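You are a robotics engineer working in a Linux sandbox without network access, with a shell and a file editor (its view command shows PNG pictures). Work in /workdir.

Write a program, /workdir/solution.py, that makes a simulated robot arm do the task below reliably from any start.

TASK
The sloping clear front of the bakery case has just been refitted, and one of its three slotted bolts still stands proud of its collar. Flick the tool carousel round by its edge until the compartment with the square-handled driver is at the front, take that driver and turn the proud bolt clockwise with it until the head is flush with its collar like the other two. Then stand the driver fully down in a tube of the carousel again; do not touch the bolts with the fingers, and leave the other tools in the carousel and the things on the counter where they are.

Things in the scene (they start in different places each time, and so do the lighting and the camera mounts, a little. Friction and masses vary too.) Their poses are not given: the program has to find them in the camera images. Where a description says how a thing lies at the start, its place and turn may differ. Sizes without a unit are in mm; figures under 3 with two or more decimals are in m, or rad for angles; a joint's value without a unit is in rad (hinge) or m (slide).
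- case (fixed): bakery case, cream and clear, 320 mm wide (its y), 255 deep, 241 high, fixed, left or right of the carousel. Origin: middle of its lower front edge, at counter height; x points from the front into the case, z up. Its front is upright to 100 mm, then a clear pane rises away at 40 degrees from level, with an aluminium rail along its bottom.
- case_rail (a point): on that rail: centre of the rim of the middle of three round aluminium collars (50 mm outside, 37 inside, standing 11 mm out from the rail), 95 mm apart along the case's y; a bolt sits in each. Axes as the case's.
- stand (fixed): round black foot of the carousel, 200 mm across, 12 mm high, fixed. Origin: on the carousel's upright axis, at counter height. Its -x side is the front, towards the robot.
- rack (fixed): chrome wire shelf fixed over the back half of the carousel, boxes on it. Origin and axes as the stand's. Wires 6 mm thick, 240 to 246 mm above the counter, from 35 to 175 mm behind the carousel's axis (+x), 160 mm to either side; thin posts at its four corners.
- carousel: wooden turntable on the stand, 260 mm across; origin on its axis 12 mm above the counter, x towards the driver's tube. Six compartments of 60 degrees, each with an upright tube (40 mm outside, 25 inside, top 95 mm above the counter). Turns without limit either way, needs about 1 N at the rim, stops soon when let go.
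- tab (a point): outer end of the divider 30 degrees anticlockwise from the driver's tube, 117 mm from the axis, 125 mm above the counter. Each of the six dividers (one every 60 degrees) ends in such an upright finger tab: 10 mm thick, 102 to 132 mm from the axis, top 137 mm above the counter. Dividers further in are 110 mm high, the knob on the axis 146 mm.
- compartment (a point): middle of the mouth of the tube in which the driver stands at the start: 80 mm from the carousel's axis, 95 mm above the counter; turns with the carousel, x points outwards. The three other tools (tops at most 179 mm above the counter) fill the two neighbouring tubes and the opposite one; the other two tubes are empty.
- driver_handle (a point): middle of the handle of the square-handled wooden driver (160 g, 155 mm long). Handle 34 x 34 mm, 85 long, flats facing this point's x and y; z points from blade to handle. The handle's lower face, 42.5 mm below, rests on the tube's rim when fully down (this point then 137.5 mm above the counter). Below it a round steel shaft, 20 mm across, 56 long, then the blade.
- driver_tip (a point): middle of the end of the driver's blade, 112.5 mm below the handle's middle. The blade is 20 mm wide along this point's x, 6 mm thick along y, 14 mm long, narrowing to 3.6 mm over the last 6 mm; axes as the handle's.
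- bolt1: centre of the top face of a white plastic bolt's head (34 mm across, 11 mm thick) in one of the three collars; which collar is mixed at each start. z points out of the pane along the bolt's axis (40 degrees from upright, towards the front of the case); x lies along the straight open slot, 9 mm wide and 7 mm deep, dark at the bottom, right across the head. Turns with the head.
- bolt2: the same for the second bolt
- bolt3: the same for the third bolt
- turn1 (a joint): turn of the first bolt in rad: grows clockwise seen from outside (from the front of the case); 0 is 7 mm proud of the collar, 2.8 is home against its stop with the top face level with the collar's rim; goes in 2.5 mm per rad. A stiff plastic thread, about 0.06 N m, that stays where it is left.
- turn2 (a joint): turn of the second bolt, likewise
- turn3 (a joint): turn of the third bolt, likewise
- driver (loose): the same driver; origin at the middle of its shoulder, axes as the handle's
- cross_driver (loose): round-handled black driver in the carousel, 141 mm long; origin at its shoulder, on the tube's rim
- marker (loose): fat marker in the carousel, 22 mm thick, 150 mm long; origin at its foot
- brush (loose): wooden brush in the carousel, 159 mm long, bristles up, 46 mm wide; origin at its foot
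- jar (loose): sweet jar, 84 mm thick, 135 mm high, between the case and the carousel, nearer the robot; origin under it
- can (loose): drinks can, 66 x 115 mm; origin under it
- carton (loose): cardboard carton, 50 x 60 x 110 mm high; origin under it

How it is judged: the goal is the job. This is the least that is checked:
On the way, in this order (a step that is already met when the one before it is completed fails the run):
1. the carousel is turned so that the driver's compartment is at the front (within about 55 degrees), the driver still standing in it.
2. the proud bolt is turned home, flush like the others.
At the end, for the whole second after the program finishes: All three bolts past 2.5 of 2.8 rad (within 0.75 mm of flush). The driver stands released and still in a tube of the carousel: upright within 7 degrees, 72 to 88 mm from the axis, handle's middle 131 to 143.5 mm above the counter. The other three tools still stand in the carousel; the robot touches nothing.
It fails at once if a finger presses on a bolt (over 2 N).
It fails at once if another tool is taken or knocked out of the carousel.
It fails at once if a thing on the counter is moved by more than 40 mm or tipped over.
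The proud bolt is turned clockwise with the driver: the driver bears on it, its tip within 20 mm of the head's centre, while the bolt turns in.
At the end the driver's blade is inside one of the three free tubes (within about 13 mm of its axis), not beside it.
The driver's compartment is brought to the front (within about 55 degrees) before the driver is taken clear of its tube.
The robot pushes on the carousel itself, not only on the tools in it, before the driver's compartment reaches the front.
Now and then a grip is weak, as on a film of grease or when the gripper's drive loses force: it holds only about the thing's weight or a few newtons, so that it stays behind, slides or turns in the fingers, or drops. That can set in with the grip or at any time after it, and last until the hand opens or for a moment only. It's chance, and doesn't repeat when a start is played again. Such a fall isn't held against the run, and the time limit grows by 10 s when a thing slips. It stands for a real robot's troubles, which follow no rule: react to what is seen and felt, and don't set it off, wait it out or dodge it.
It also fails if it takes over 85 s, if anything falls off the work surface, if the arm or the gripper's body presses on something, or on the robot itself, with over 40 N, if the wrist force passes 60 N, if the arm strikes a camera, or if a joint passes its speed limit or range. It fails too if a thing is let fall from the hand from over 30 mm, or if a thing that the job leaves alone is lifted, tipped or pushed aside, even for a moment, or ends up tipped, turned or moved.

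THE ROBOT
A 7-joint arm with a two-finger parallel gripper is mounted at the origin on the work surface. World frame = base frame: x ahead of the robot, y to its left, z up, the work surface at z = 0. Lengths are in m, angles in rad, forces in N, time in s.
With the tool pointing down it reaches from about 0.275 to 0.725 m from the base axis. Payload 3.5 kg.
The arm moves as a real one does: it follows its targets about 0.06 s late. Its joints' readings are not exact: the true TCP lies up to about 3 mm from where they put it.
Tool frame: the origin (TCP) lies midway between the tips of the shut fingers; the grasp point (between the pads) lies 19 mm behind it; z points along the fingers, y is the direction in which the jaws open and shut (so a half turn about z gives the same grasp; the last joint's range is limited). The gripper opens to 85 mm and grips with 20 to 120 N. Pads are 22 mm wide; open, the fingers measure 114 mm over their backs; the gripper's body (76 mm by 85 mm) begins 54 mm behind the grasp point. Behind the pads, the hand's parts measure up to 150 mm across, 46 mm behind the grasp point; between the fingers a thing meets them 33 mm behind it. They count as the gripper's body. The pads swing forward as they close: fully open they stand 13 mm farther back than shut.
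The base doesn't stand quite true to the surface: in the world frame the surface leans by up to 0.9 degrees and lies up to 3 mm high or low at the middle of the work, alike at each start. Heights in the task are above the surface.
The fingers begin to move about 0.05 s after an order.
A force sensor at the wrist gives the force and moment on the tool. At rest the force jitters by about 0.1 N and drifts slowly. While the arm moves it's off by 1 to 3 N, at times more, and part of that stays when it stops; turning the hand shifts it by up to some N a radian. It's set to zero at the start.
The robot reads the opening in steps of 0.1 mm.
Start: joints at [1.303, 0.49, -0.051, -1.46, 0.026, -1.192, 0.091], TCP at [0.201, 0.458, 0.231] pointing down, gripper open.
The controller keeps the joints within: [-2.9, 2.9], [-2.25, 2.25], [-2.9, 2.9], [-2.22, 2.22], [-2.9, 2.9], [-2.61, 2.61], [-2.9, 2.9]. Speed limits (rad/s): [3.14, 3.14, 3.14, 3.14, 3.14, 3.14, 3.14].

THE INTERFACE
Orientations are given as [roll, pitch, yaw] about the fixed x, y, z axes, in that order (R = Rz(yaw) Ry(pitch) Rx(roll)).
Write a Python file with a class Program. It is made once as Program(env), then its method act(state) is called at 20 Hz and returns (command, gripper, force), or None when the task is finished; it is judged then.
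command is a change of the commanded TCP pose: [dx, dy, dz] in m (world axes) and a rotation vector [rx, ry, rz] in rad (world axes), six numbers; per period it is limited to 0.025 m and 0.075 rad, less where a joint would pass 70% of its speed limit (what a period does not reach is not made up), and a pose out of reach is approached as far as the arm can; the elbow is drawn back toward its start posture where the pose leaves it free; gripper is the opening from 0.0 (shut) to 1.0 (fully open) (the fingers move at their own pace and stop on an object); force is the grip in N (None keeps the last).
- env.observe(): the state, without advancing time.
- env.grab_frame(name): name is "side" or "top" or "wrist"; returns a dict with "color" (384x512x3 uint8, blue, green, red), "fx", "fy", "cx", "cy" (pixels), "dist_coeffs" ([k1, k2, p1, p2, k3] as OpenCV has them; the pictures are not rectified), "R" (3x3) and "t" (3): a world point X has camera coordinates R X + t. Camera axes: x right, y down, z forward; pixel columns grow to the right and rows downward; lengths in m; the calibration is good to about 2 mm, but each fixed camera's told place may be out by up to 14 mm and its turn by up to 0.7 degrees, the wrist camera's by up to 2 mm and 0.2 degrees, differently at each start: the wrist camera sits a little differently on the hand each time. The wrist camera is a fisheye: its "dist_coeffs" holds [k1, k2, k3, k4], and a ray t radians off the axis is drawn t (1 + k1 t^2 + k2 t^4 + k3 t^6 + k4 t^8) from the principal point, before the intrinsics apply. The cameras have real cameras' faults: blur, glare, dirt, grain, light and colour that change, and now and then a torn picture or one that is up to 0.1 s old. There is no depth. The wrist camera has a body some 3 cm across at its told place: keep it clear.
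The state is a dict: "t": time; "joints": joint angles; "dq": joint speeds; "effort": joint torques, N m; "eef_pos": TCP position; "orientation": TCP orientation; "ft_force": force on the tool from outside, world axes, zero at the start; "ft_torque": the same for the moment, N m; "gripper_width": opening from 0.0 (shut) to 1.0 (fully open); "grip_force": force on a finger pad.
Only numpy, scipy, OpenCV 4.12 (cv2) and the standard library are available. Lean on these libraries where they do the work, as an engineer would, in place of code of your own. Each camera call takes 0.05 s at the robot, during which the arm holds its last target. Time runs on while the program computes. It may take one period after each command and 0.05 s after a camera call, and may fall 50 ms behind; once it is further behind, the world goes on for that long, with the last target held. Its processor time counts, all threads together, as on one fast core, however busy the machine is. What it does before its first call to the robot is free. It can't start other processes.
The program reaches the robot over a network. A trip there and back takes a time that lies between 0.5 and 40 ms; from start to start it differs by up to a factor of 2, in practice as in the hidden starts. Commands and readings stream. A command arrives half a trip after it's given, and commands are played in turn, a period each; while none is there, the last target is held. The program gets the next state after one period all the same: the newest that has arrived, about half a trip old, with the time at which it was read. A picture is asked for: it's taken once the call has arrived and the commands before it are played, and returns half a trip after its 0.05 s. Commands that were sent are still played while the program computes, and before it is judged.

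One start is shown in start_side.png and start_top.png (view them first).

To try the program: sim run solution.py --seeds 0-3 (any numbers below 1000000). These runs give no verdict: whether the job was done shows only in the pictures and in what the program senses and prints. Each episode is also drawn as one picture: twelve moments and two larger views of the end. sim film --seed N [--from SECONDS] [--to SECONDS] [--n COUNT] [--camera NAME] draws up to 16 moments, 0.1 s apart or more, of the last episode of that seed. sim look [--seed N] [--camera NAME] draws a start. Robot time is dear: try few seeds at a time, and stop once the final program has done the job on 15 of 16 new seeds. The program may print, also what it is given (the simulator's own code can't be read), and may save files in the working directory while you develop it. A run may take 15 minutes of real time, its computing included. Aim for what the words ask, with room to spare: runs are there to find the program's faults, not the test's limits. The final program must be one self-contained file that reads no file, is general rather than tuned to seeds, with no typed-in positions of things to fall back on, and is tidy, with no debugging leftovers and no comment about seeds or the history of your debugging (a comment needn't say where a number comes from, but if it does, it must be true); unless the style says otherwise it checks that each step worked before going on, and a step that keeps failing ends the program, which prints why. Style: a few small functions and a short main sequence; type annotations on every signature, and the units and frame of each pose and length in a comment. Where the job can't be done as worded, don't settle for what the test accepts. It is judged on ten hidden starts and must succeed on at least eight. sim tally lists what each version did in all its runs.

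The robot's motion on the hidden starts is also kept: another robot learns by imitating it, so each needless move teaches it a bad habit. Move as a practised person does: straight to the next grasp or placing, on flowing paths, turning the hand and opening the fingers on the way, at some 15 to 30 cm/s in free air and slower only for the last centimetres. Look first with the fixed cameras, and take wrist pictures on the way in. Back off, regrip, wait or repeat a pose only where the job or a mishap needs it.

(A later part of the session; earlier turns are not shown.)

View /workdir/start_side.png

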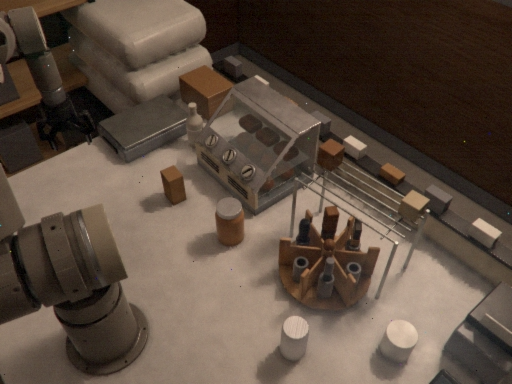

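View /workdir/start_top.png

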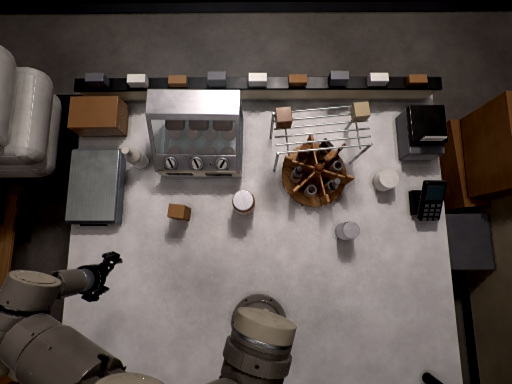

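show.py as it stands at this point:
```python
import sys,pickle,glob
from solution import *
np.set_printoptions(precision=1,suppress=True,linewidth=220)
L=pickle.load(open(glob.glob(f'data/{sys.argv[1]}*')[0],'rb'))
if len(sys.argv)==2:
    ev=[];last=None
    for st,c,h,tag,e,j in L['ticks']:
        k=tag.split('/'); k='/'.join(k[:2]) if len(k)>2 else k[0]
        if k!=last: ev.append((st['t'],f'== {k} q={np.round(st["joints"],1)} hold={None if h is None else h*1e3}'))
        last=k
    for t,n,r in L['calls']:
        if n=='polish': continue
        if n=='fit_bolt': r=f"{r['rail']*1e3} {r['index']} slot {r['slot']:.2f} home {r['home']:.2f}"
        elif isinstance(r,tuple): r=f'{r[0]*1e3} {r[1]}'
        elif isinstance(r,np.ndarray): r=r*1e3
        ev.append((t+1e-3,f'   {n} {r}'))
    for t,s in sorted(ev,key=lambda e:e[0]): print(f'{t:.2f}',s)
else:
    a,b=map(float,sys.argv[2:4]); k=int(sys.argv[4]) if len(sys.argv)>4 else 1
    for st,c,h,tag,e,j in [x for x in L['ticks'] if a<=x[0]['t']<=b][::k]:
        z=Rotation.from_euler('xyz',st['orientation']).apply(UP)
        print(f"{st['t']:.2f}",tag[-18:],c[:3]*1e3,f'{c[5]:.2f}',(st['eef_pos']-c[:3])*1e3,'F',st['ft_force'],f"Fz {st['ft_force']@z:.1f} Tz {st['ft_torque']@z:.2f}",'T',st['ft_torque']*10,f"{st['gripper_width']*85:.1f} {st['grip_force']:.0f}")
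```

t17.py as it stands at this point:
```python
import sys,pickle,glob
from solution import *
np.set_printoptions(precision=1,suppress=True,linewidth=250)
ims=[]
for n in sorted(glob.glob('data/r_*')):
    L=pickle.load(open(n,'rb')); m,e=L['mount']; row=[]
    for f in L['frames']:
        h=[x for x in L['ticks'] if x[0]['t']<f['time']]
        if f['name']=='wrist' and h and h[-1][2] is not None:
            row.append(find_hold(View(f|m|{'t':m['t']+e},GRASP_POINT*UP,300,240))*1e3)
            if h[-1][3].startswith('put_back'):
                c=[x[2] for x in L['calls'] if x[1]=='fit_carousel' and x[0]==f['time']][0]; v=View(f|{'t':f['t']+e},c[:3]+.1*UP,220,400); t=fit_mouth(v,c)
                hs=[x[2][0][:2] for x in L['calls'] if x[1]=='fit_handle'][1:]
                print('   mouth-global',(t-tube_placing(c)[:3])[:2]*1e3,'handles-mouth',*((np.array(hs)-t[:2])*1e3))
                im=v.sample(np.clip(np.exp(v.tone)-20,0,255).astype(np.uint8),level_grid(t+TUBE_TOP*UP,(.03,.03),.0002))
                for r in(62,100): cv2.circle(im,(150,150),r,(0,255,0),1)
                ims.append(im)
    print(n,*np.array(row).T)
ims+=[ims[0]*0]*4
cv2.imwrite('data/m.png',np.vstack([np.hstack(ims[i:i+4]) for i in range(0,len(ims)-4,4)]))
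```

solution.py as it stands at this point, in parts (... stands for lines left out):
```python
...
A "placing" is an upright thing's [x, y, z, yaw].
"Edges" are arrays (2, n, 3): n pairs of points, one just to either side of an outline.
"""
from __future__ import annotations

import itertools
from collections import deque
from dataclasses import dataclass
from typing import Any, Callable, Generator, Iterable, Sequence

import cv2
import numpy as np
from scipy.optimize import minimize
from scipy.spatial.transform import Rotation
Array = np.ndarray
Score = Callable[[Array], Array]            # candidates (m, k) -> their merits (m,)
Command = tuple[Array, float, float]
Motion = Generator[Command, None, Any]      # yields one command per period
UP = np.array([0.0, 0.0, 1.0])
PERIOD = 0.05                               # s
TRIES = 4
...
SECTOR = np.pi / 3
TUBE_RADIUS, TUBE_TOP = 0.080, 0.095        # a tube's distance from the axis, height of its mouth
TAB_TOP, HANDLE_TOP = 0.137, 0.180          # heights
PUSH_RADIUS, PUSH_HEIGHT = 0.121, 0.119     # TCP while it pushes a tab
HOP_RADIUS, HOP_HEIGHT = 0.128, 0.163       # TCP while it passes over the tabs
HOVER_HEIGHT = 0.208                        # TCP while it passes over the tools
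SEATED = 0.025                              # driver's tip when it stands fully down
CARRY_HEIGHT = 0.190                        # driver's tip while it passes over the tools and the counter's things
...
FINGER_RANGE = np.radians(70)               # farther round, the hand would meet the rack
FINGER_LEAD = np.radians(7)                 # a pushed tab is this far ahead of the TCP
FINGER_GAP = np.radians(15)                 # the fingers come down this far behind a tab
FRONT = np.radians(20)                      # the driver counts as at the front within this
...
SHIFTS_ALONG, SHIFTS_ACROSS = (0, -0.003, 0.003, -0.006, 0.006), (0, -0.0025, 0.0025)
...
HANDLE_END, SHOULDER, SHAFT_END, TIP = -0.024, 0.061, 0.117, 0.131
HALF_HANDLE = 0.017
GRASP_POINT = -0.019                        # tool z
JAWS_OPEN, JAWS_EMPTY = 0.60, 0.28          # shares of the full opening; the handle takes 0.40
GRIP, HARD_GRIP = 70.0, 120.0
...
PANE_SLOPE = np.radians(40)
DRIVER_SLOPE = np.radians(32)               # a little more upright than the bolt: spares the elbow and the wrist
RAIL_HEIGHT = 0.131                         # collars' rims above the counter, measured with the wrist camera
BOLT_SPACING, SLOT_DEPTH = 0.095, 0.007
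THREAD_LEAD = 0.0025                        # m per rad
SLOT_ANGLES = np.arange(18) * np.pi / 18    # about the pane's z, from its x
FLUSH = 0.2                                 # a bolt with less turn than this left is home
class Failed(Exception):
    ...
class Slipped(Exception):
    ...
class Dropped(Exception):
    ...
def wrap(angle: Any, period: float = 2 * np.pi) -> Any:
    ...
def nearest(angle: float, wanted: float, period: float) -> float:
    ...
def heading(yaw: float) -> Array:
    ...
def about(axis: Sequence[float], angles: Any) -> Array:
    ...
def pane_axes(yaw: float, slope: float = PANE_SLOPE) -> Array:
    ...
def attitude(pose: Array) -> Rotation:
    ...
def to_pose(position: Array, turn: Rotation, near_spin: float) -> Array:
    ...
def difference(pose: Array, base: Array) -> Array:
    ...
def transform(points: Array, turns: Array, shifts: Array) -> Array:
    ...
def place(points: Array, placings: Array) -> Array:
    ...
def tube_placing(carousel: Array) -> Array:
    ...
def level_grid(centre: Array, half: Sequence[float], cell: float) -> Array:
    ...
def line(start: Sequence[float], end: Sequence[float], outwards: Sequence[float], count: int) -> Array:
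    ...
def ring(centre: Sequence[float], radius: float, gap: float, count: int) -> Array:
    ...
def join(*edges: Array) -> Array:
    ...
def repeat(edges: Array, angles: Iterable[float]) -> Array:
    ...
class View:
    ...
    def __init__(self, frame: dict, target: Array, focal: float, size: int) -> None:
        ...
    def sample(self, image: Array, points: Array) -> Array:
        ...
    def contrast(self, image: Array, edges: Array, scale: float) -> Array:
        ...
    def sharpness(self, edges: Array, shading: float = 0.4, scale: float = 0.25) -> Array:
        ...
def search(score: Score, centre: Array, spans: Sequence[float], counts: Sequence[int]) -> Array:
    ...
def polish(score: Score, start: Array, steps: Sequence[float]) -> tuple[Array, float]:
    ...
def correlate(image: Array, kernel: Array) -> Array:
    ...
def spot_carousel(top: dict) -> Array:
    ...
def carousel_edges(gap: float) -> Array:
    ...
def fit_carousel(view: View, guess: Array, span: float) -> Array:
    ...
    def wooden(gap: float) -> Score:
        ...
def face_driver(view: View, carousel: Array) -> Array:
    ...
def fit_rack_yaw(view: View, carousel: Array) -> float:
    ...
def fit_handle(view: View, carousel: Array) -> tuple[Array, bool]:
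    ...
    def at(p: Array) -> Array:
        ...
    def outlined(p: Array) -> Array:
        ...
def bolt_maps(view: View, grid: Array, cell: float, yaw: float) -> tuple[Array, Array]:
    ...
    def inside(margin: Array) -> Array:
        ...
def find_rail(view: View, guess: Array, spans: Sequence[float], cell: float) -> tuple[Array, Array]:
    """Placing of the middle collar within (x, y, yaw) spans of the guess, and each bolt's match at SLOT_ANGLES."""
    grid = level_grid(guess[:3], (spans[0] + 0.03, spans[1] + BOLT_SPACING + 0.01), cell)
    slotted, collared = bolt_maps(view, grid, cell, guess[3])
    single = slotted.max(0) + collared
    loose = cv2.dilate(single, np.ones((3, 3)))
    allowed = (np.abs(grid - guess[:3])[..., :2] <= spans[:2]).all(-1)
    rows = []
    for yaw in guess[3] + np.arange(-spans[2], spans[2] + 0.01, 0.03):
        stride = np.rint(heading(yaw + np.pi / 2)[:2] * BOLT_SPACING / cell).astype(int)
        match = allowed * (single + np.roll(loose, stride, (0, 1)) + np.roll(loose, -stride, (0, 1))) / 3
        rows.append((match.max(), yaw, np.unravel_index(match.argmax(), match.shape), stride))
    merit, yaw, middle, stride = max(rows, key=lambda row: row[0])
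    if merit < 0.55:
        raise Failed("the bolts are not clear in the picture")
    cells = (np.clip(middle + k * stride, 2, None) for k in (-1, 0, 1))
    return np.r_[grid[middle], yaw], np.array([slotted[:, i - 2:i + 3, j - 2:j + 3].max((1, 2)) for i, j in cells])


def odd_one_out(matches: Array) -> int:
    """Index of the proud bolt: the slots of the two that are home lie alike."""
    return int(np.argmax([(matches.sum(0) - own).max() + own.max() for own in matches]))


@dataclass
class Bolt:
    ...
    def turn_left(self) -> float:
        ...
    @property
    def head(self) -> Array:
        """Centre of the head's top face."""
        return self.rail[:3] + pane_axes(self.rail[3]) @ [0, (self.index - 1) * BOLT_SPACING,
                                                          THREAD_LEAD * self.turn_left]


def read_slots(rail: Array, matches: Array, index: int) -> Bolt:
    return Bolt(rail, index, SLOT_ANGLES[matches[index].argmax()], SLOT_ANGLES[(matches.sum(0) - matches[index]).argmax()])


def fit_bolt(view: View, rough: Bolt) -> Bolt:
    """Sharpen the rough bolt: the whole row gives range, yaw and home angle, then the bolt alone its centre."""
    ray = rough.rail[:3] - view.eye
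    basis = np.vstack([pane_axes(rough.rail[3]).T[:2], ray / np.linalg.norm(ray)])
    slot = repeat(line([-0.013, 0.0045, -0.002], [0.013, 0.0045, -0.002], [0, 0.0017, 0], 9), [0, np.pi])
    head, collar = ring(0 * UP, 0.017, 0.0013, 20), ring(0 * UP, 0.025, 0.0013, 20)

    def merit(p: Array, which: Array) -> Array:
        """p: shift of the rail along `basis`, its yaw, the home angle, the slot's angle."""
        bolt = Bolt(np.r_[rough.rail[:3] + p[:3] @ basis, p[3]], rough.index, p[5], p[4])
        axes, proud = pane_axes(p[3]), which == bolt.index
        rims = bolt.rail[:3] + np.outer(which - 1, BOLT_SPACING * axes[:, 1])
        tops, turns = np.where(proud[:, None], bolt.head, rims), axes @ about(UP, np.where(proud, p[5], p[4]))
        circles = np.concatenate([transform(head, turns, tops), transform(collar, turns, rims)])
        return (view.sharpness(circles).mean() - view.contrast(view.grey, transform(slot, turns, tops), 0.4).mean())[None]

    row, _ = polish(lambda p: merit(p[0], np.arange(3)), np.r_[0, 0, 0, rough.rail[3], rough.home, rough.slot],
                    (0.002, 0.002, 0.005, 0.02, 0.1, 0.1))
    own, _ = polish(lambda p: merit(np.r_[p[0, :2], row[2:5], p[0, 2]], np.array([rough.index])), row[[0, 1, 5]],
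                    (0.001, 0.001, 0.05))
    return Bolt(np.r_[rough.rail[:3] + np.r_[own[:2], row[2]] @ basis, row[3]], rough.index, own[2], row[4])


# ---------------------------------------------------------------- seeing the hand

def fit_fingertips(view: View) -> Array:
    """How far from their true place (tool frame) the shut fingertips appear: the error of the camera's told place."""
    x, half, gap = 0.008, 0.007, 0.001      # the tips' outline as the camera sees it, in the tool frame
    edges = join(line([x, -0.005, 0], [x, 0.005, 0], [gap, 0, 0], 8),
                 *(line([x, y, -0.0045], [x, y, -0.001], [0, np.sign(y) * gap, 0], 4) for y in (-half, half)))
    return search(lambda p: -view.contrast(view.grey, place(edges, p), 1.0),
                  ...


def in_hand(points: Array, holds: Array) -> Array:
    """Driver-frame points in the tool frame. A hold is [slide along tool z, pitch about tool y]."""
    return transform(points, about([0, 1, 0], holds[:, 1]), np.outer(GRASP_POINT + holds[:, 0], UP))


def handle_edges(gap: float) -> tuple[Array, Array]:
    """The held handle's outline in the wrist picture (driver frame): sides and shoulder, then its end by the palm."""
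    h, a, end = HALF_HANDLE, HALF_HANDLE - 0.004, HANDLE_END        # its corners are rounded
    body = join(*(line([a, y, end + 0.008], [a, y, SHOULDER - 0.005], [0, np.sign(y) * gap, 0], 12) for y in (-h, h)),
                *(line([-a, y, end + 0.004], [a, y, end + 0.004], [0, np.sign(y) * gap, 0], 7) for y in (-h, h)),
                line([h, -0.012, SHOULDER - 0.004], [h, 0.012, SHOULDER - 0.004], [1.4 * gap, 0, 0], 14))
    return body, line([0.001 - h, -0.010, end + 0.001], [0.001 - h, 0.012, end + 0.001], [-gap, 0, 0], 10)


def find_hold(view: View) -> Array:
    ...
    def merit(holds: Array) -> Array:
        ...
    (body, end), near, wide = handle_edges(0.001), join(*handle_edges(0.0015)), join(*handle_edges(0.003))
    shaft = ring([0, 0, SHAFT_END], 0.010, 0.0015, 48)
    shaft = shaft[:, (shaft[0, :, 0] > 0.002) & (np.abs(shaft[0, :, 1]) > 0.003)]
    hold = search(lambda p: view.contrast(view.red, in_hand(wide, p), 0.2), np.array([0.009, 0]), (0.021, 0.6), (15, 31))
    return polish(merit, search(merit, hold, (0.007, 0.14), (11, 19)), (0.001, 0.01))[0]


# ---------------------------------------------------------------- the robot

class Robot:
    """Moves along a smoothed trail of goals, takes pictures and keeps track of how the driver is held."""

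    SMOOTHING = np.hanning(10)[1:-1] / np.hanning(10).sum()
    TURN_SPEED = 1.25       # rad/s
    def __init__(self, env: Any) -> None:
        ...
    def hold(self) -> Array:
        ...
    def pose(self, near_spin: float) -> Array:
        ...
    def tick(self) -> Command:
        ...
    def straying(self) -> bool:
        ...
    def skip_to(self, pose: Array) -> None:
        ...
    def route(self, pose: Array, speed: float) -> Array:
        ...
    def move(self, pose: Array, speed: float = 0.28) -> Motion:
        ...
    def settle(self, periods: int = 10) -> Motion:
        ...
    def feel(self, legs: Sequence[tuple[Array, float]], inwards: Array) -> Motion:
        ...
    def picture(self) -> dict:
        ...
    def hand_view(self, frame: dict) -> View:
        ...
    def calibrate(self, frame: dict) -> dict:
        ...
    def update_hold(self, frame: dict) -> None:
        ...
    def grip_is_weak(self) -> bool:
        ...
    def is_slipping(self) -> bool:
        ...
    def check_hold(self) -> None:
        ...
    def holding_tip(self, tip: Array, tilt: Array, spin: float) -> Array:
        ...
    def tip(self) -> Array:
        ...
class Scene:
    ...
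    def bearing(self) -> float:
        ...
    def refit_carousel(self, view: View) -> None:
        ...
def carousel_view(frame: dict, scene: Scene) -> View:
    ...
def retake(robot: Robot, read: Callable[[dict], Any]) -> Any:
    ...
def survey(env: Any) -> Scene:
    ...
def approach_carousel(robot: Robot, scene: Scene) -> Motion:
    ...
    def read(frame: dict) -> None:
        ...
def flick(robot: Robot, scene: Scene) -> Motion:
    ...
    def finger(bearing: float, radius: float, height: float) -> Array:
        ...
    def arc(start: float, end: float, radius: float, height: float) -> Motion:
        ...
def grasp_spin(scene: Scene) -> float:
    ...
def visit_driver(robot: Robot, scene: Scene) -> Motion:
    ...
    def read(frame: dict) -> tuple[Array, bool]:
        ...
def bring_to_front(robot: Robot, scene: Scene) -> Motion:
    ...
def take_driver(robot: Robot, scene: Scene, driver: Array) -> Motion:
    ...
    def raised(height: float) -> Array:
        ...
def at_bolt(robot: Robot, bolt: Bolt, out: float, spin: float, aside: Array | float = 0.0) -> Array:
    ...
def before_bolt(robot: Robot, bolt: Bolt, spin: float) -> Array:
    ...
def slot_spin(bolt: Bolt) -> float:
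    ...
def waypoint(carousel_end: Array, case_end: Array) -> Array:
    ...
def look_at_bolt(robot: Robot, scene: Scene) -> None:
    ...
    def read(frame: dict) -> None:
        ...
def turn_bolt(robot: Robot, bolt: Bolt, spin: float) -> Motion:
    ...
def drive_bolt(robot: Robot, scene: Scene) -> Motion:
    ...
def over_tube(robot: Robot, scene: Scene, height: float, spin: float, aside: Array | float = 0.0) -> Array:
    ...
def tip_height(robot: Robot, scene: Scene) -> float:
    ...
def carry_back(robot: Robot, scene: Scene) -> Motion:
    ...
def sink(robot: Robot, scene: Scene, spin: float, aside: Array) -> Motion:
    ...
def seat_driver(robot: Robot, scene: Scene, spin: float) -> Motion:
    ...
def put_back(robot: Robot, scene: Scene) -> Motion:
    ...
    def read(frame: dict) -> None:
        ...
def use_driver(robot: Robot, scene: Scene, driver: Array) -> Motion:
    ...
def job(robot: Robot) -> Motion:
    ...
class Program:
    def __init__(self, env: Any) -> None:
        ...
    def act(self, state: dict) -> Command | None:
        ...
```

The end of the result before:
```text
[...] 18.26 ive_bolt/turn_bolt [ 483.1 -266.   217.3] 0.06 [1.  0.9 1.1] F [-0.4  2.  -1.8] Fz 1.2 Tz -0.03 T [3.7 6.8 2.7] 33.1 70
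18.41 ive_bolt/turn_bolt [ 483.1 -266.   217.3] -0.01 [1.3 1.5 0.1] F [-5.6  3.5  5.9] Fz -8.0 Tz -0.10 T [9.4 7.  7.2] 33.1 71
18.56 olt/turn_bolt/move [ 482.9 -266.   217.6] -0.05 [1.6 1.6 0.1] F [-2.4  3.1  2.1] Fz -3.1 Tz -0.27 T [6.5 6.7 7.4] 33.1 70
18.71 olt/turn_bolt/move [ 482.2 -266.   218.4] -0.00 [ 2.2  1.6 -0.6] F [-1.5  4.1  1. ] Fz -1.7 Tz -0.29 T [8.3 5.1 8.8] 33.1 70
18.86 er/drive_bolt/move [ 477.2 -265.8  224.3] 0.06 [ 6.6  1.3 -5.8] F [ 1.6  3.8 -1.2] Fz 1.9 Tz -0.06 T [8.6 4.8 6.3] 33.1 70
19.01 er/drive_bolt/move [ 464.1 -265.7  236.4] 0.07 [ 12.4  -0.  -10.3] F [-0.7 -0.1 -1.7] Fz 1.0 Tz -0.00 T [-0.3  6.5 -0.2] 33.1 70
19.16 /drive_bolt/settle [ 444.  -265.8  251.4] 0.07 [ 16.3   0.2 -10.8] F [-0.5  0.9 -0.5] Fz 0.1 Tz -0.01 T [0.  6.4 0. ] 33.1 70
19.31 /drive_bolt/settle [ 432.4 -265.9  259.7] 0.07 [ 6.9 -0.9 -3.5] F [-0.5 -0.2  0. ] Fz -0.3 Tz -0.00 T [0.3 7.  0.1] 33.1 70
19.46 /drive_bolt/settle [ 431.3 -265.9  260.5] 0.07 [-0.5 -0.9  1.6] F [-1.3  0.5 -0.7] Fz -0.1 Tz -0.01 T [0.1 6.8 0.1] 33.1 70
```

```bash
cd /workdir && python3 show.py r_495_165 | grep -E "odd|fit_bolt"; cat > t20.py <<'E'
import sys,pickle,glob
from solution import *
np.set_printoptions(precision=2,suppress=True,linewidth=250)
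L=pickle.load(open(glob.glob(f'data/{sys.argv[1]}*')[0],'rb')); m,e=L['mount']; ims=[]
class E:
    def grab_frame(s,n): return [f for f in L['frames'] if f['name']=='top'][0]
sc=survey(E()); print(sc.bolt); print(sc.slots)
ims.append(View(E().grab_frame('top'),sc.bolt.rail[:3],1600,600))
for t,n,r in L['calls']:
    if n=='fit_bolt':
        f=[f for f in L['frames'] if f['time']==t][-1]; f=f|{'t':f['t']+e}
        v=View(f,r['rail'][:3],240,300); rail,mm=find_rail(v,r['rail'],(.04,.04,.06),.0025); print(t,rail*1e3); print(mm)
        ims.append(View(f,r['rail'][:3],480,600))
ims=[np.clip(np.exp(v.tone)-20,0,255).astype(np.uint8) for v in ims]; ims+=[ims[0]*0]*2
cv2.imwrite('data/m.png',np.vstack([np.hstack(ims[:2]),np.hstack(ims[2:4])]))
E
python3 t20.py r_495_165
```

View /workdir/data/m.png

```text
0.06    odd_one_out 2
11.92    odd_one_out 1
11.92    fit_bolt [ 534.5 -266.3  130.1  -39.9] 1 slot 0.29 home 0.13
16.03    fit_bolt [ 534.  -267.3  132.3  -24. ] 1 slot 0.33 home 0.06
19.61    fit_bolt [ 533.3 -267.   133.8  -54.2] 1 slot 0.34 home 0.19
Bolt(rail=array([ 0.52, -0.27,  0.13, -0.06]), index=2, slot=np.float64(0.0), home=np.float64(0.3490658503988659))
[[0.65 0.75 0.77 0.66 0.5  0.34 0.23 0.14 0.08 0.06 0.03 0.06 0.08 0.12 0.18 0.27 0.38 0.49]
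 [0.59 0.74 0.8  0.72 0.53 0.37 0.28 0.19 0.14 0.11 0.09 0.06 0.06 0.07 0.12 0.18 0.27 0.41]
 [0.8  0.72 0.57 0.4  0.26 0.17 0.14 0.14 0.14 0.16 0.13 0.1  0.05 0.12 0.24 0.38 0.55 0.73]]
11.9167 [ 534.55 -266.26  130.11  -39.88]
[[ 0.75  0.8   0.69  0.49  0.33  0.18  0.09  0.04 -0.   -0.03 -0.03  0.02  0.07  0.09  0.1   0.22  0.37  0.56]
 [ 0.56  0.77  0.82  0.69  0.47  0.31  0.19  0.11  0.04 -0.   -0.04 -0.07 -0.07 -0.03  0.01  0.06  0.17  0.36]
 [ 0.78  0.8   0.65  0.43  0.27  0.12  0.06  0.02 -0.03 -0.04 -0.04 -0.02  0.02  0.07  0.14  0.25  0.42  0.61]]
16.0333 [ 533.97 -267.27  132.28  -54.04]
[[ 0.75  0.79  0.69  0.49  0.31  0.18  0.1   0.07  0.05  0.03  0.01 -0.    0.03  0.07  0.08  0.2   0.35  0.57]
 [ 0.54  0.7   0.74  0.6   0.41  0.25  0.14  0.06 -0.   -0.04 -0.05 -0.04 -0.03  0.    0.05  0.08  0.18  0.33]
 [ 0.77  0.79  0.67  0.44  0.24  0.13  0.05  0.01 -0.03 -0.04 -0.04 -0.03  0.    0.04  0.12  0.23  0.39  0.59]]
19.6083 [ 533.29 -267.02  133.77  -84.15]
[[ 0.73  0.79  0.7   0.52  0.35  0.19  0.09  0.03 -0.   -0.01 -0.01  0.01  0.04  0.08  0.1   0.16  0.31  0.51]
 [ 0.51  0.7   0.75  0.65  0.46  0.27  0.16  0.07  0.02 -0.01 -0.02 -0.03 -0.04 -0.01  0.05  0.07  0.16  0.31]
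 [ 0.79  0.8   0.68  0.45  0.28  0.15  0.06  0.03  0.02 -0.   -0.02 -0.02  0.01  0.05  0.13  0.21  0.36  0.59]]
```

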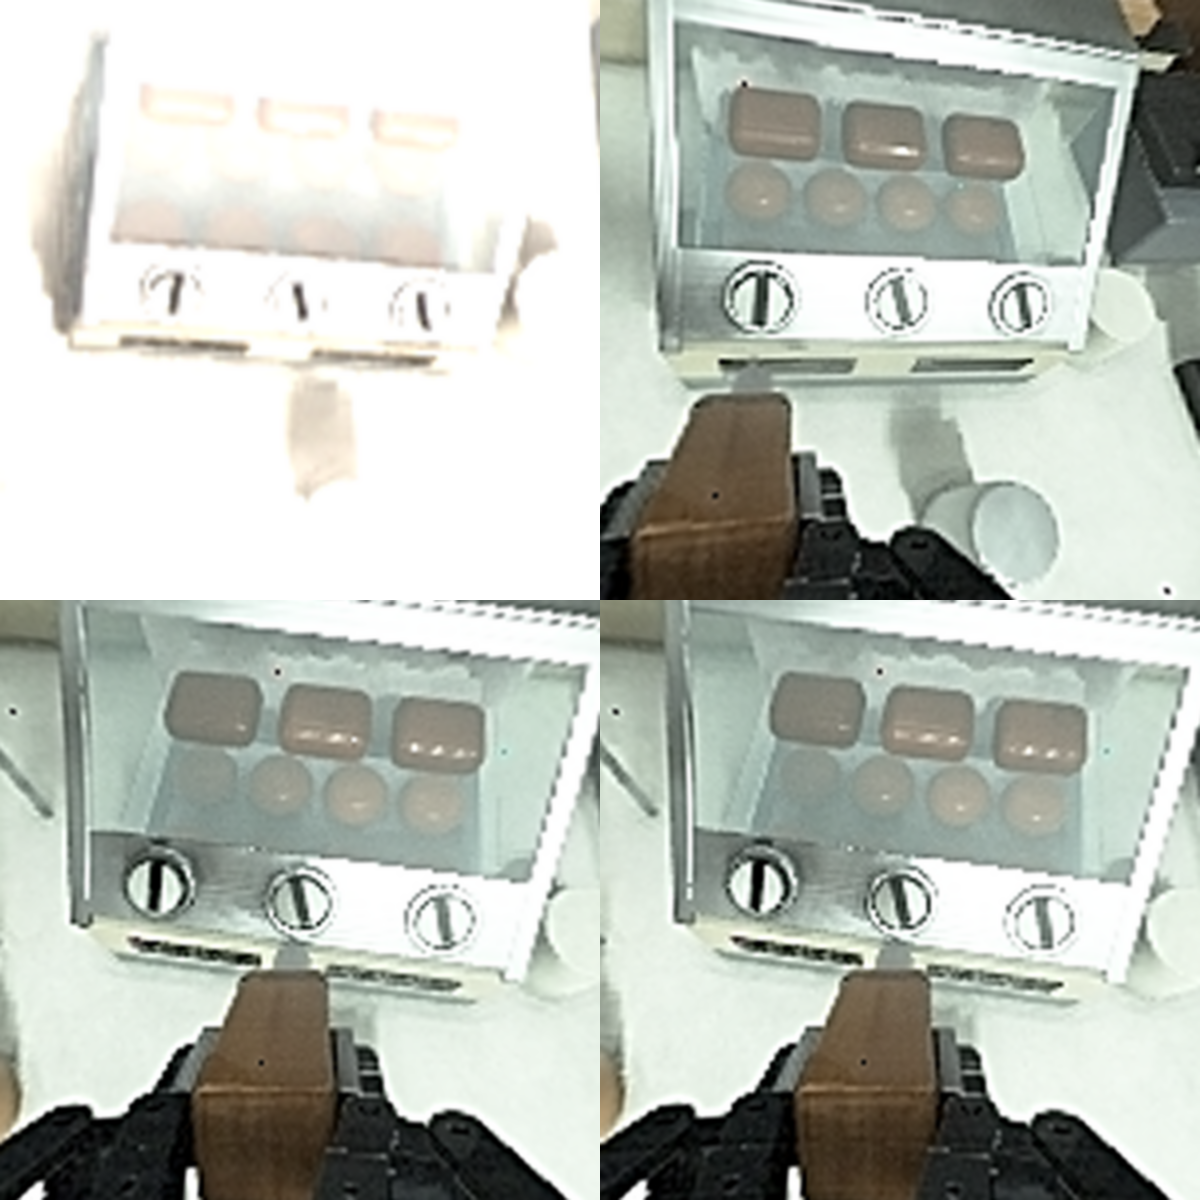

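```bash
cd /workdir && cat > ed.py <<'E'
s=open('solution.py').read()
def rep(a,b):
    global s
    assert s.count(a)==1,(s.count(a),a)
    s=s.replace(a,b)
def cut(a,b,new):
    global s
    i=s.index(a); j=s.index(b,i); s=s[:i]+new+s[j:]
cut("    cells = (np.clip(middle","def odd_one_out",'''    # Each bolt is matched anew on a grid of its own, since each is seen from another angle.
    collars = grid[middle] + np.outer([-1, 0, 1], BOLT_SPACING * heading(yaw + np.pi / 2))
    maps = (bolt_maps(view, level_grid(collar, (0.034, 0.034), 0.002), 0.002, yaw)[0] for collar in collars)
    return np.r_[grid[middle], yaw], np.array([slotted[:, 12:-12, 12:-12].max((1, 2)) for slotted in maps])


''')
rep("rows.append((match.max(), yaw, np.unravel_index(match.argmax(), match.shape), stride))","rows.append((match.max(), yaw, np.unravel_index(match.argmax(), match.shape)))")
rep("merit, yaw, middle, stride = max","merit, yaw, middle = max")
open('solution.py','w').write(s)
E
python3 ed.py; cat > t21.py <<'E'
import sys,pickle,glob,time
from solution import *
np.set_printoptions(precision=2,suppress=True,linewidth=250)
def ang(m):
    w=np.clip(m-0.6*m.max(1,keepdims=True),0,None); return np.angle(w@np.exp(2j*SLOT_ANGLES))/2
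for n in sorted(glob.glob('data/r_*')+glob.glob('old/r_*')):
    L=pickle.load(open(n,'rb')); m,e=L['mount']
    class E:
        def grab_frame(s,n): return [f for f in L['frames'] if f['name']=='top'][0]
    sc=survey(E()); print(n,'top',sc.bolt.index,ang(sc.slots),sc.slots.max(1))
    for t,nm,r in L['calls']:
        if nm=='fit_bolt':
            f=[f for f in L['frames'] if f['time']==t][-1]; f=f|{'t':f['t']+e}
            t0=time.time(); v=View(f,r['rail'][:3],240,300); rail,mm=find_rail(v,r['rail'],(.04,.04,.06),.0025); dt=time.time()-t0
            b=fit_bolt(v,read_slots(rail,mm,sc.bolt.index))
            print(f'     {t:.1f}',odd_one_out(mm),ang(mm),mm.max(1),f'fit {b.slot:.2f} {b.home:.2f} left {b.turn_left:.2f}  {dt:.3f}')
E
python3 t21.py; ls *.py *.pkl stills* 2>/dev/null | tr '\n' ' '; grep -l "top_" *.py
```

```text
data/r_455_-280_130.pkl top 1 [ 0.35 -0.44  0.37] [0.83 0.82 0.8 ]
     15.0 1 [ 0.32 -0.48  0.36] [0.82 0.76 0.82] fit 2.69 0.26 left 2.43  0.045
     20.5 0 [0.34 0.34 0.32] [0.85 0.85 0.79] fit 0.26 0.36 left -0.10  0.045
data/r_495_165_188.pkl top 2 [ 0.35  0.35 -0.02] [0.76 0.78 0.78]
     11.9 2 [ 0.32  0.31 -0.09] [0.8  0.82 0.79] fit 3.06 0.30 left 2.76  0.046
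     16.0 2 [ 0.33  0.31 -0.07] [0.8  0.74 0.79] fit -0.09 0.34 left 2.70  0.045
     19.6 2 [ 0.38  0.36 -0.06] [0.79 0.76 0.83] fit 0.03 0.35 left 2.82  0.046
data/r_515_-265_176.pkl top 0 [-0.26  0.31  0.35] [0.84 0.87 0.86]
     14.6 0 [-0.26  0.38  0.38] [0.82 0.87 0.82] fit 2.85 0.34 left 2.51  0.044
     20.4 0 [0.32 0.36 0.34] [0.87 0.85 0.85] fit 0.30 0.36 left -0.06  0.043
data/r_560_-190_116.pkl top 2 [ 0.37  0.32 -0.49] [0.84 0.81 0.84]
     14.2 2 [ 0.37  0.34 -0.49] [0.83 0.82 0.78] fit 2.52 0.31 left 2.21  0.046
     19.8 0 [0.37 0.34 0.37] [0.82 0.86 0.87] fit 0.43 0.35 left 0.08  0.046
data/r_560_-190_89.pkl top 1 [ 0.35 -0.6   0.32] [0.86 0.78 0.85]
     15.5 1 [ 0.37 -0.58  0.35] [0.78 0.85 0.85] fit 2.50 0.31 left 2.19  0.046
     18.6 1 [ 0.66 -0.99  0.4 ] [0.34 0.8  0.86] fit 2.13 0.32 left 1.81  0.046
     23.4 0 [0.34 0.33 0.35] [0.86 0.88 0.85] fit 0.40 0.32 left 0.08  0.045
data/r_565_140_132.pkl top 1 [ 0.36 -0.43  0.41] [0.82 0.66 0.86]
     11.1 1 [ 0.38 -0.46  0.38] [0.83 0.86 0.81] fit 2.56 0.34 left 2.21  0.043
     16.9 0 [0.37 0.38 0.38] [0.84 0.8  0.84] fit 0.40 0.34 left 0.06  0.046
old/r_470_-280_111.pkl top 1 [ 0.39 -0.11  0.33] [0.88 0.86 0.82]
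     14.4 1 [ 0.35 -0.13  0.33] [0.8  0.73 0.83] fit -0.04 0.36 left 2.74  0.047
     20.0 0 [0.37 0.33 0.36] [0.84 0.88 0.85] fit 0.32 0.32 left -0.00  0.046
old/r_475_175_110.pkl top 2 [ 0.36  0.39 -0.05] [0.9  0.85 0.8 ]
     10.8 2 [ 0.34  0.35 -0.13] [0.83 0.83 0.62] fit 3.04 0.34 left 2.70  0.046
     16.5 0 [0.37 0.34 0.29] [0.84 0.83 0.72] fit 0.25 0.33 left -0.08  0.046
old/r_480_225_84.pkl top 1 [ 0.39 -0.31  0.39] [0.82 0.85 0.89]
     12.9 1 [ 0.33 -0.39  0.35] [0.78 0.85 0.84] fit 2.78 0.37 left 2.40  0.042
     18.7 0 [0.34 0.36 0.36] [0.79 0.81 0.85] fit 0.40 0.36 left 0.04  0.044
old/r_480_270_107.pkl top 1 [ 0.33 -0.19  0.34] [0.84 0.79 0.82]
     10.7 1 [ 0.34 -0.2   0.36] [0.79 0.69 0.8 ] fit 2.96 0.36 left 2.60  0.047
     16.9 0 [0.36 0.34 0.35] [0.77 0.76 0.83] fit 0.42 0.31 left 0.11  0.045
old/r_515_-245_128.pkl top 1 [ 0.38 -0.4   0.38] [0.84 0.86 0.77]
     13.4 1 [ 0.4  -0.59  0.39] [0.79 0.52 0.77] fit 2.76 0.36 left 2.39  0.047
     18.9 0 [0.4  0.36 0.39] [0.84 0.83 0.8 ] fit 0.33 0.38 left -0.05  0.046
old/r_515_100_90.pkl top 1 [ 0.35 -0.43  0.38] [0.85 0.69 0.86]
     11.5 1 [ 0.37 -0.42  0.35] [0.87 0.84 0.86] fit 2.65 0.33 left 2.32  0.042
     17.2 0 [0.39 0.4  0.41] [0.8  0.83 0.85] fit 0.44 0.34 left 0.10  0.040
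old/r_520_-210_138.pkl top 0 [-0.41  0.36  0.37] [0.8  0.87 0.87]
     18.3 0 [-0.39  0.4   0.42] [0.87 0.84 0.81] fit 2.76 0.39 left 2.37  0.046
     23.9 0 [0.33 0.38 0.35] [0.84 0.84 0.82] fit 0.31 0.41 left -0.10  0.045
old/r_550_-270_105.pkl top 1 [ 0.32 -0.71  0.34] [0.86 0.71 0.8 ]
     18.1 1 [ 0.35 -0.62  0.41] [0.69 0.85 0.84] fit 2.49 0.36 left 2.14  0.047
     23.6 0 [0.38 0.37 0.38] [0.84 0.88 0.85] fit 0.32 0.33 left -0.01  0.044
arm.py dev.py ed.py exp1.py exp1_body.py hand.py hook.py percept.py probe.py probe2.py show.py solution.py t1.py t10.py t11.py t12.py t13.py t14.py t15.py t16.py t17.py t18.py t19.py t2.py t20.py t21.py t3.py t4.py t5.py t6.py t7.py t8.py t9.py v2.py vis.py exp1.py
exp1_body.py
t1.py
t9.py
```

```bash
cd /workdir && cat > ed.py <<'E'
s=open('solution.py').read()
def rep(a,b):
    global s
    assert s.count(a)==1,(s.count(a),a)
    s=s.replace(a,b)
def cut(a,b,new):
    global s
    i=s.index(a); j=s.index(b,i); s=s[:i]+new+s[j:]
cut("def read_slots","# ---------------------------------------------------------------- seeing the hand",'''def read_slots(rail: Array, matches: Array, index: int) -> Bolt:
    def peak(match: Array) -> float:
        return np.angle(np.maximum(match - 0.6 * match.max(), 0) @ np.exp(2j * SLOT_ANGLES)) / 2

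    return Bolt(rail, index, peak(matches[index]), peak(matches.sum(0) - matches[index]))


def fit_bolt(view: View, rough: Bolt) -> Bolt:
    """Sharpen the rough bolt's place: the whole row gives range and yaw, then the bolt alone its centre."""
    def shifted(p: Array) -> Bolt:
        """p: shift of the rail along the pane's x and y and along the line of sight, and its yaw."""
        return replace(rough, rail=np.r_[rough.rail[:3] + p[:3] @ basis, p[3]])

    def merit(bolt: Bolt, which: Array) -> Array:
        axes, proud = pane_axes(bolt.rail[3]), which == bolt.index
        rims = bolt.rail[:3] + np.outer(which - 1, BOLT_SPACING * axes[:, 1])
        tops, turns = np.where(proud[:, None], bolt.head, rims), axes @ about(UP, np.where(proud, bolt.slot, bolt.home))
        outlined = view.sharpness(np.concatenate([transform(head, turns, tops), transform(collar, turns, rims)]))
        return (outlined.mean() - view.contrast(view.grey, transform(slot, turns, tops), 0.4).mean())[None]

    ray = rough.rail[:3] - view.eye
    basis = np.vstack([pane_axes(rough.rail[3]).T[:2], ray / np.linalg.norm(ray)])
    slot = repeat(line([-0.013, 0.0045, -0.002], [0.013, 0.0045, -0.002], [0, 0.0017, 0], 9), [0, np.pi])
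    head, collar = ring(0 * UP, 0.017, 0.0013, 20), ring(0 * UP, 0.025, 0.0013, 20)
    row, _ = polish(lambda p: merit(shifted(p[0]), np.arange(3)), rough.rail * [0, 0, 0, 1], (0.002, 0.002, 0.005, 0.02))
    own, _ = polish(lambda p: merit(shifted(np.r_[p[0], row[2:]]), np.array([rough.index])), row[:2], (0.001, 0.001))
    return shifted(np.r_[own, row[2:]])


''')
rep("from dataclasses import dataclass","from dataclasses import dataclass, replace")
cut("def handle_edges","# ---------------------------------------------------------------- the robot",'''def handle_edges(gap: float) -> tuple[Array, Array, Array]:
    """The held handle's outline in the wrist picture (driver frame): its sides, its shoulder, its end by the palm."""
    h, a, b = HALF_HANDLE, HALF_HANDLE - 0.004, HALF_HANDLE - 0.001     # its edges are rounded
    end, low = HANDLE_END, SHOULDER - 0.004
    sides = join(*(line([a, y, end + 0.008], [a, y, low], [0, np.sign(y) * gap, 0], 12) for y in (-h, h)),
                 *(line([-a, y, end + 0.004], [a, y, end + 0.004], [0, np.sign(y) * gap, 0], 7) for y in (-h, h)))
    return (sides, line([b, -0.012, low], [b, 0.012, low], [1.4 * gap, 0, 0], 14),
            line([-b, -0.010, end + 0.001], [-b, 0.012, end + 0.001], [-gap, 0, 0], 10))


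def find_hold(view: View) -> Array:
    """The hold that a picture in the tool frame shows, however far the driver has slipped."""
    def reddish(holds: Array, edges: Array) -> Array:
        return view.contrast(view.red, in_hand(edges, holds), 0.2)

    def merit(holds: Array) -> Array:
        return (view.sharpness(in_hand(body, holds), 0.7, 0.5) + 0.3 * view.sharpness(in_hand(shaft, holds), 0.7, 0.5)
                + 0.7 * reddish(holds, near) - 0.4 * view.contrast(view.grey, in_hand(shaded, holds), 0.5))

    sides, shoulder, end = handle_edges(0.001)
    body, shaded = join(sides, shoulder), join(shoulder, end)
    near, wide = join(*handle_edges(0.0015)), join(*handle_edges(0.003))
    shaft = ring([0, 0, SHAFT_END], 0.010, 0.0015, 48)
    shaft = shaft[:, (shaft[0, :, 0] > 0.002) & (np.abs(shaft[0, :, 1]) > 0.003)]
    hold = search(lambda p: reddish(p, wide), np.array([0.009, 0]), (0.021, 0.6), (15, 31))
    return polish(merit, search(merit, hold, (0.007, 0.14), (11, 19)), (0.001, 0.01))[0]


''')
open('solution.py','w').write(s)
E
python3 ed.py; cat > t17.py <<'E'
import sys,pickle,glob
from solution import *
np.set_printoptions(precision=1,suppress=True,linewidth=250)
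A=[]
for n in sorted(glob.glob('data/r_*')+glob.glob('old/r_*')):
    L=pickle.load(open(n,'rb')); m,e=L['mount']; row=[]
    for f in L['frames']:
        h=[x for x in L['ticks'] if x[0]['t']<f['time']]
        if f['name']=='wrist' and h and h[-1][2] is not None:
            row.append(find_hold(View(f|m|{'t':m['t']+e},GRASP_POINT*UP,300,240))*1e3)
    print(n,*np.array(row).T); A+=row
print(np.mean(A,0),np.std(A,0))
E
python3 t17.py; sed -i 's/left {b.turn_left:.2f}/left {b.turn_left:.2f} dpos {(b.head-Bolt(**r).head)*1e3} /' t21.py; python3 t21.py | cut -c1-10,50-
```

```text
data/r_455_-280_130.pkl [ 0.3  0.4  0.5 -0.5  0.3  0.3] [-21.8 -12.1 -10.  -11.5 -10.8  -9.1]
data/r_495_165_188.pkl [-3.7 -3.7 -4.2 -4.2 -4.4 -3.8 -3.7] [-36.7 -24.8 -14.2 -23.4 -22.5 -29.3 -16.5]
data/r_515_-265_176.pkl [-1.6 -2.  -0.7 -1.9 -1.6 -1.5] [-31.1 -18.6  -6.3 -17.1 -11.7 -11.6]
data/r_560_-190_116.pkl [-1.4 -4.9 -0.8 -1.9 -1.4 -2.4] [-17.2  10.4  -7.   -8.  -14.5  -5.3]
data/r_560_-190_89.pkl [-3.6 -3.8 -3.3 -4.  -3.6 -3.3 -3.4] [-34.2 -30.8 -25.4 -29.5 -34.7 -29.6 -24.4]
data/r_565_140_132.pkl [-2.1 -2.5 -3.2 -2.7 -2.3 -3. ] [-42.5 -21.  -22.1 -15.9 -22.9 -25.7]
old/r_470_-280_111.pkl [-2.5 -3.3 -3.  -2.7 -3.8] [-29.8 -15.4 -11.8 -26.8 -18.3]
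old/r_475_175_110.pkl [-2.8 -1.9 -2.8 -5.9 -2.7] [ 6.5  2.4  0.9 18.   2.5]
old/r_480_225_84.pkl [-1.1 -0.1  0.3 -2.3 -2.9] [13.5  7.7 13.6  5.6 10.3]
old/r_480_270_107.pkl [-2.2 -2.3 -2.3 -2.3 -2.3] [-30.6 -15.3 -13.4 -16.3 -15.4]
old/r_515_-245_128.pkl [-1.3 -1.8 -1.7 -1.7 -1.6] [-22.9  -9.   -6.5  -3.2  -3.9]
old/r_515_100_90.pkl [-1.5 -1.6 -1.9 -0.8 -1.3] [-27.8 -15.2 -10.6 -16.5 -24.7]
old/r_520_-210_138.pkl [-1.6 -1.5 -1.7 -1.1 -1.3 -1.6] [-23.2  -9.4  -1.8  -2.9  -6.4  11.8]
old/r_550_-270_105.pkl [-2.4 -1.9 -3.2 -2.1 -3.5 -2.6] [-14.6 -27.2 -15.4  -9.7 -21.2 -15.9]
[ -2.2 -14.1] [ 1.3 12.9]
data/r_455 [0.83 0.82 0.8 ]
     15.0 fit -0.48 0.33 left 2.33 dpos [ 0.66  0.03 -0.32]   0.046
     20.5  0.34 0.33 left 0.02 dpos [ 0.06 -0.07 -0.12]   0.044
data/r_495[0.76 0.78 0.78]
     11.9 fit -0.09 0.32 left 2.73 dpos [ 3.59 93.54  2.29]   0.042
     16.0 fit -0.07 0.32 left 2.75 dpos [ 4.2  95.61  0.64]   0.039
     19.6 fit -0.06 0.37 left 2.71 dpos [ 4.21 95.03  0.29]   0.040
data/r_515 [0.84 0.87 0.86]
     14.6 fit -0.26 0.38 left 2.50 dpos [ 0.18 -0.07 -0.3 ]   0.042
     20.4  0.32 0.35 left -0.03 dpos [-0.18 -0.09  0.23]   0.042
data/r_560 [0.84 0.81 0.84]
     14.2 fit -0.49 0.36 left 2.30 dpos [ 0.86 -0.14 -0.34]   0.042
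     19.8  0.37 0.36 left 0.01 dpos [ 0.24  0.04 -0.4 ]   0.041
data/r_560[0.86 0.78 0.85]
     15.5 fit -0.58 0.36 left 2.19 dpos [-0.27  0.26 -0.03]   0.043
     18.6 fit -0.99 0.42 left 1.74 dpos [ 0.03 -0.08 -0.11]   0.043
     23.4  0.33 0.34 left -0.01 dpos [-0.14 -0.11 -0.59]   0.040
data/r_565[0.82 0.66 0.86]
     11.1 fit -0.46 0.38 left 2.31 dpos [ 0.72  0.22 -0.8 ]   0.042
     16.9  0.38 0.37 left 0.00 dpos [-0.96 -0.04  1.03]   0.044
old/r_470_[0.88 0.86 0.82]
     14.4 fit -0.13 0.34 left 2.67 dpos [ 1.06  0.01 -0.95]   0.043
     20.0  0.33 0.36 left -0.03 dpos [ 0.08  0.03 -0.04]   0.043
old/r_475_0.9  0.85 0.8 ]
     10.8 fit -0.13 0.34 left 2.67 dpos [ 0.18 -0.22  0.21]   0.043
     16.5  0.29 0.35 left -0.06 dpos [0.26 0.1  0.04]   0.041
old/r_480_.82 0.85 0.89]
     12.9 fit -0.39 0.34 left 2.41 dpos [ 1.88 -0.47 -1.54]   0.041
     18.7  0.36 0.36 left 0.00 dpos [-0.24  0.2   0.28]   0.043
old/r_480_0.84 0.79 0.82]
     10.7 fit -0.20 0.35 left 2.59 dpos [ 0.05  0.25 -3.42]   0.043
     16.9  0.34 0.36 left -0.02 dpos [-0.31 -0.02  0.4 ]   0.043
old/r_515_[0.84 0.86 0.77]
     13.4 fit -0.59 0.40 left 2.16 dpos [ 0.42 -0.3  -0.85]   0.046
     18.9  0.36 0.39 left -0.03 dpos [0.61 0.36 3.01]   0.045
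old/r_515_.85 0.69 0.86]
     11.5 fit -0.42 0.37 left 2.35 dpos [ 1.32  0.18 -2.39]   0.041
     17.2  0.40 0.40 left -0.00 dpos [-0.32  0.13  0.37]   0.039
old/r_520_[0.8  0.87 0.87]
     18.3 fit -0.39 0.41 left 2.35 dpos [-2.16  0.74  2.29]   0.043
     23.9  0.33 0.36 left -0.04 dpos [-0.3   0.02  0.89]   0.044
old/r_550_[0.86 0.71 0.8 ]
     18.1 fit -0.62 0.38 left 2.14 dpos [-1.42  0.59  1.47]   0.042
     23.6  0.37 0.38 left -0.01 dpos [-0.52 -0.32 -0.13]   0.043
```

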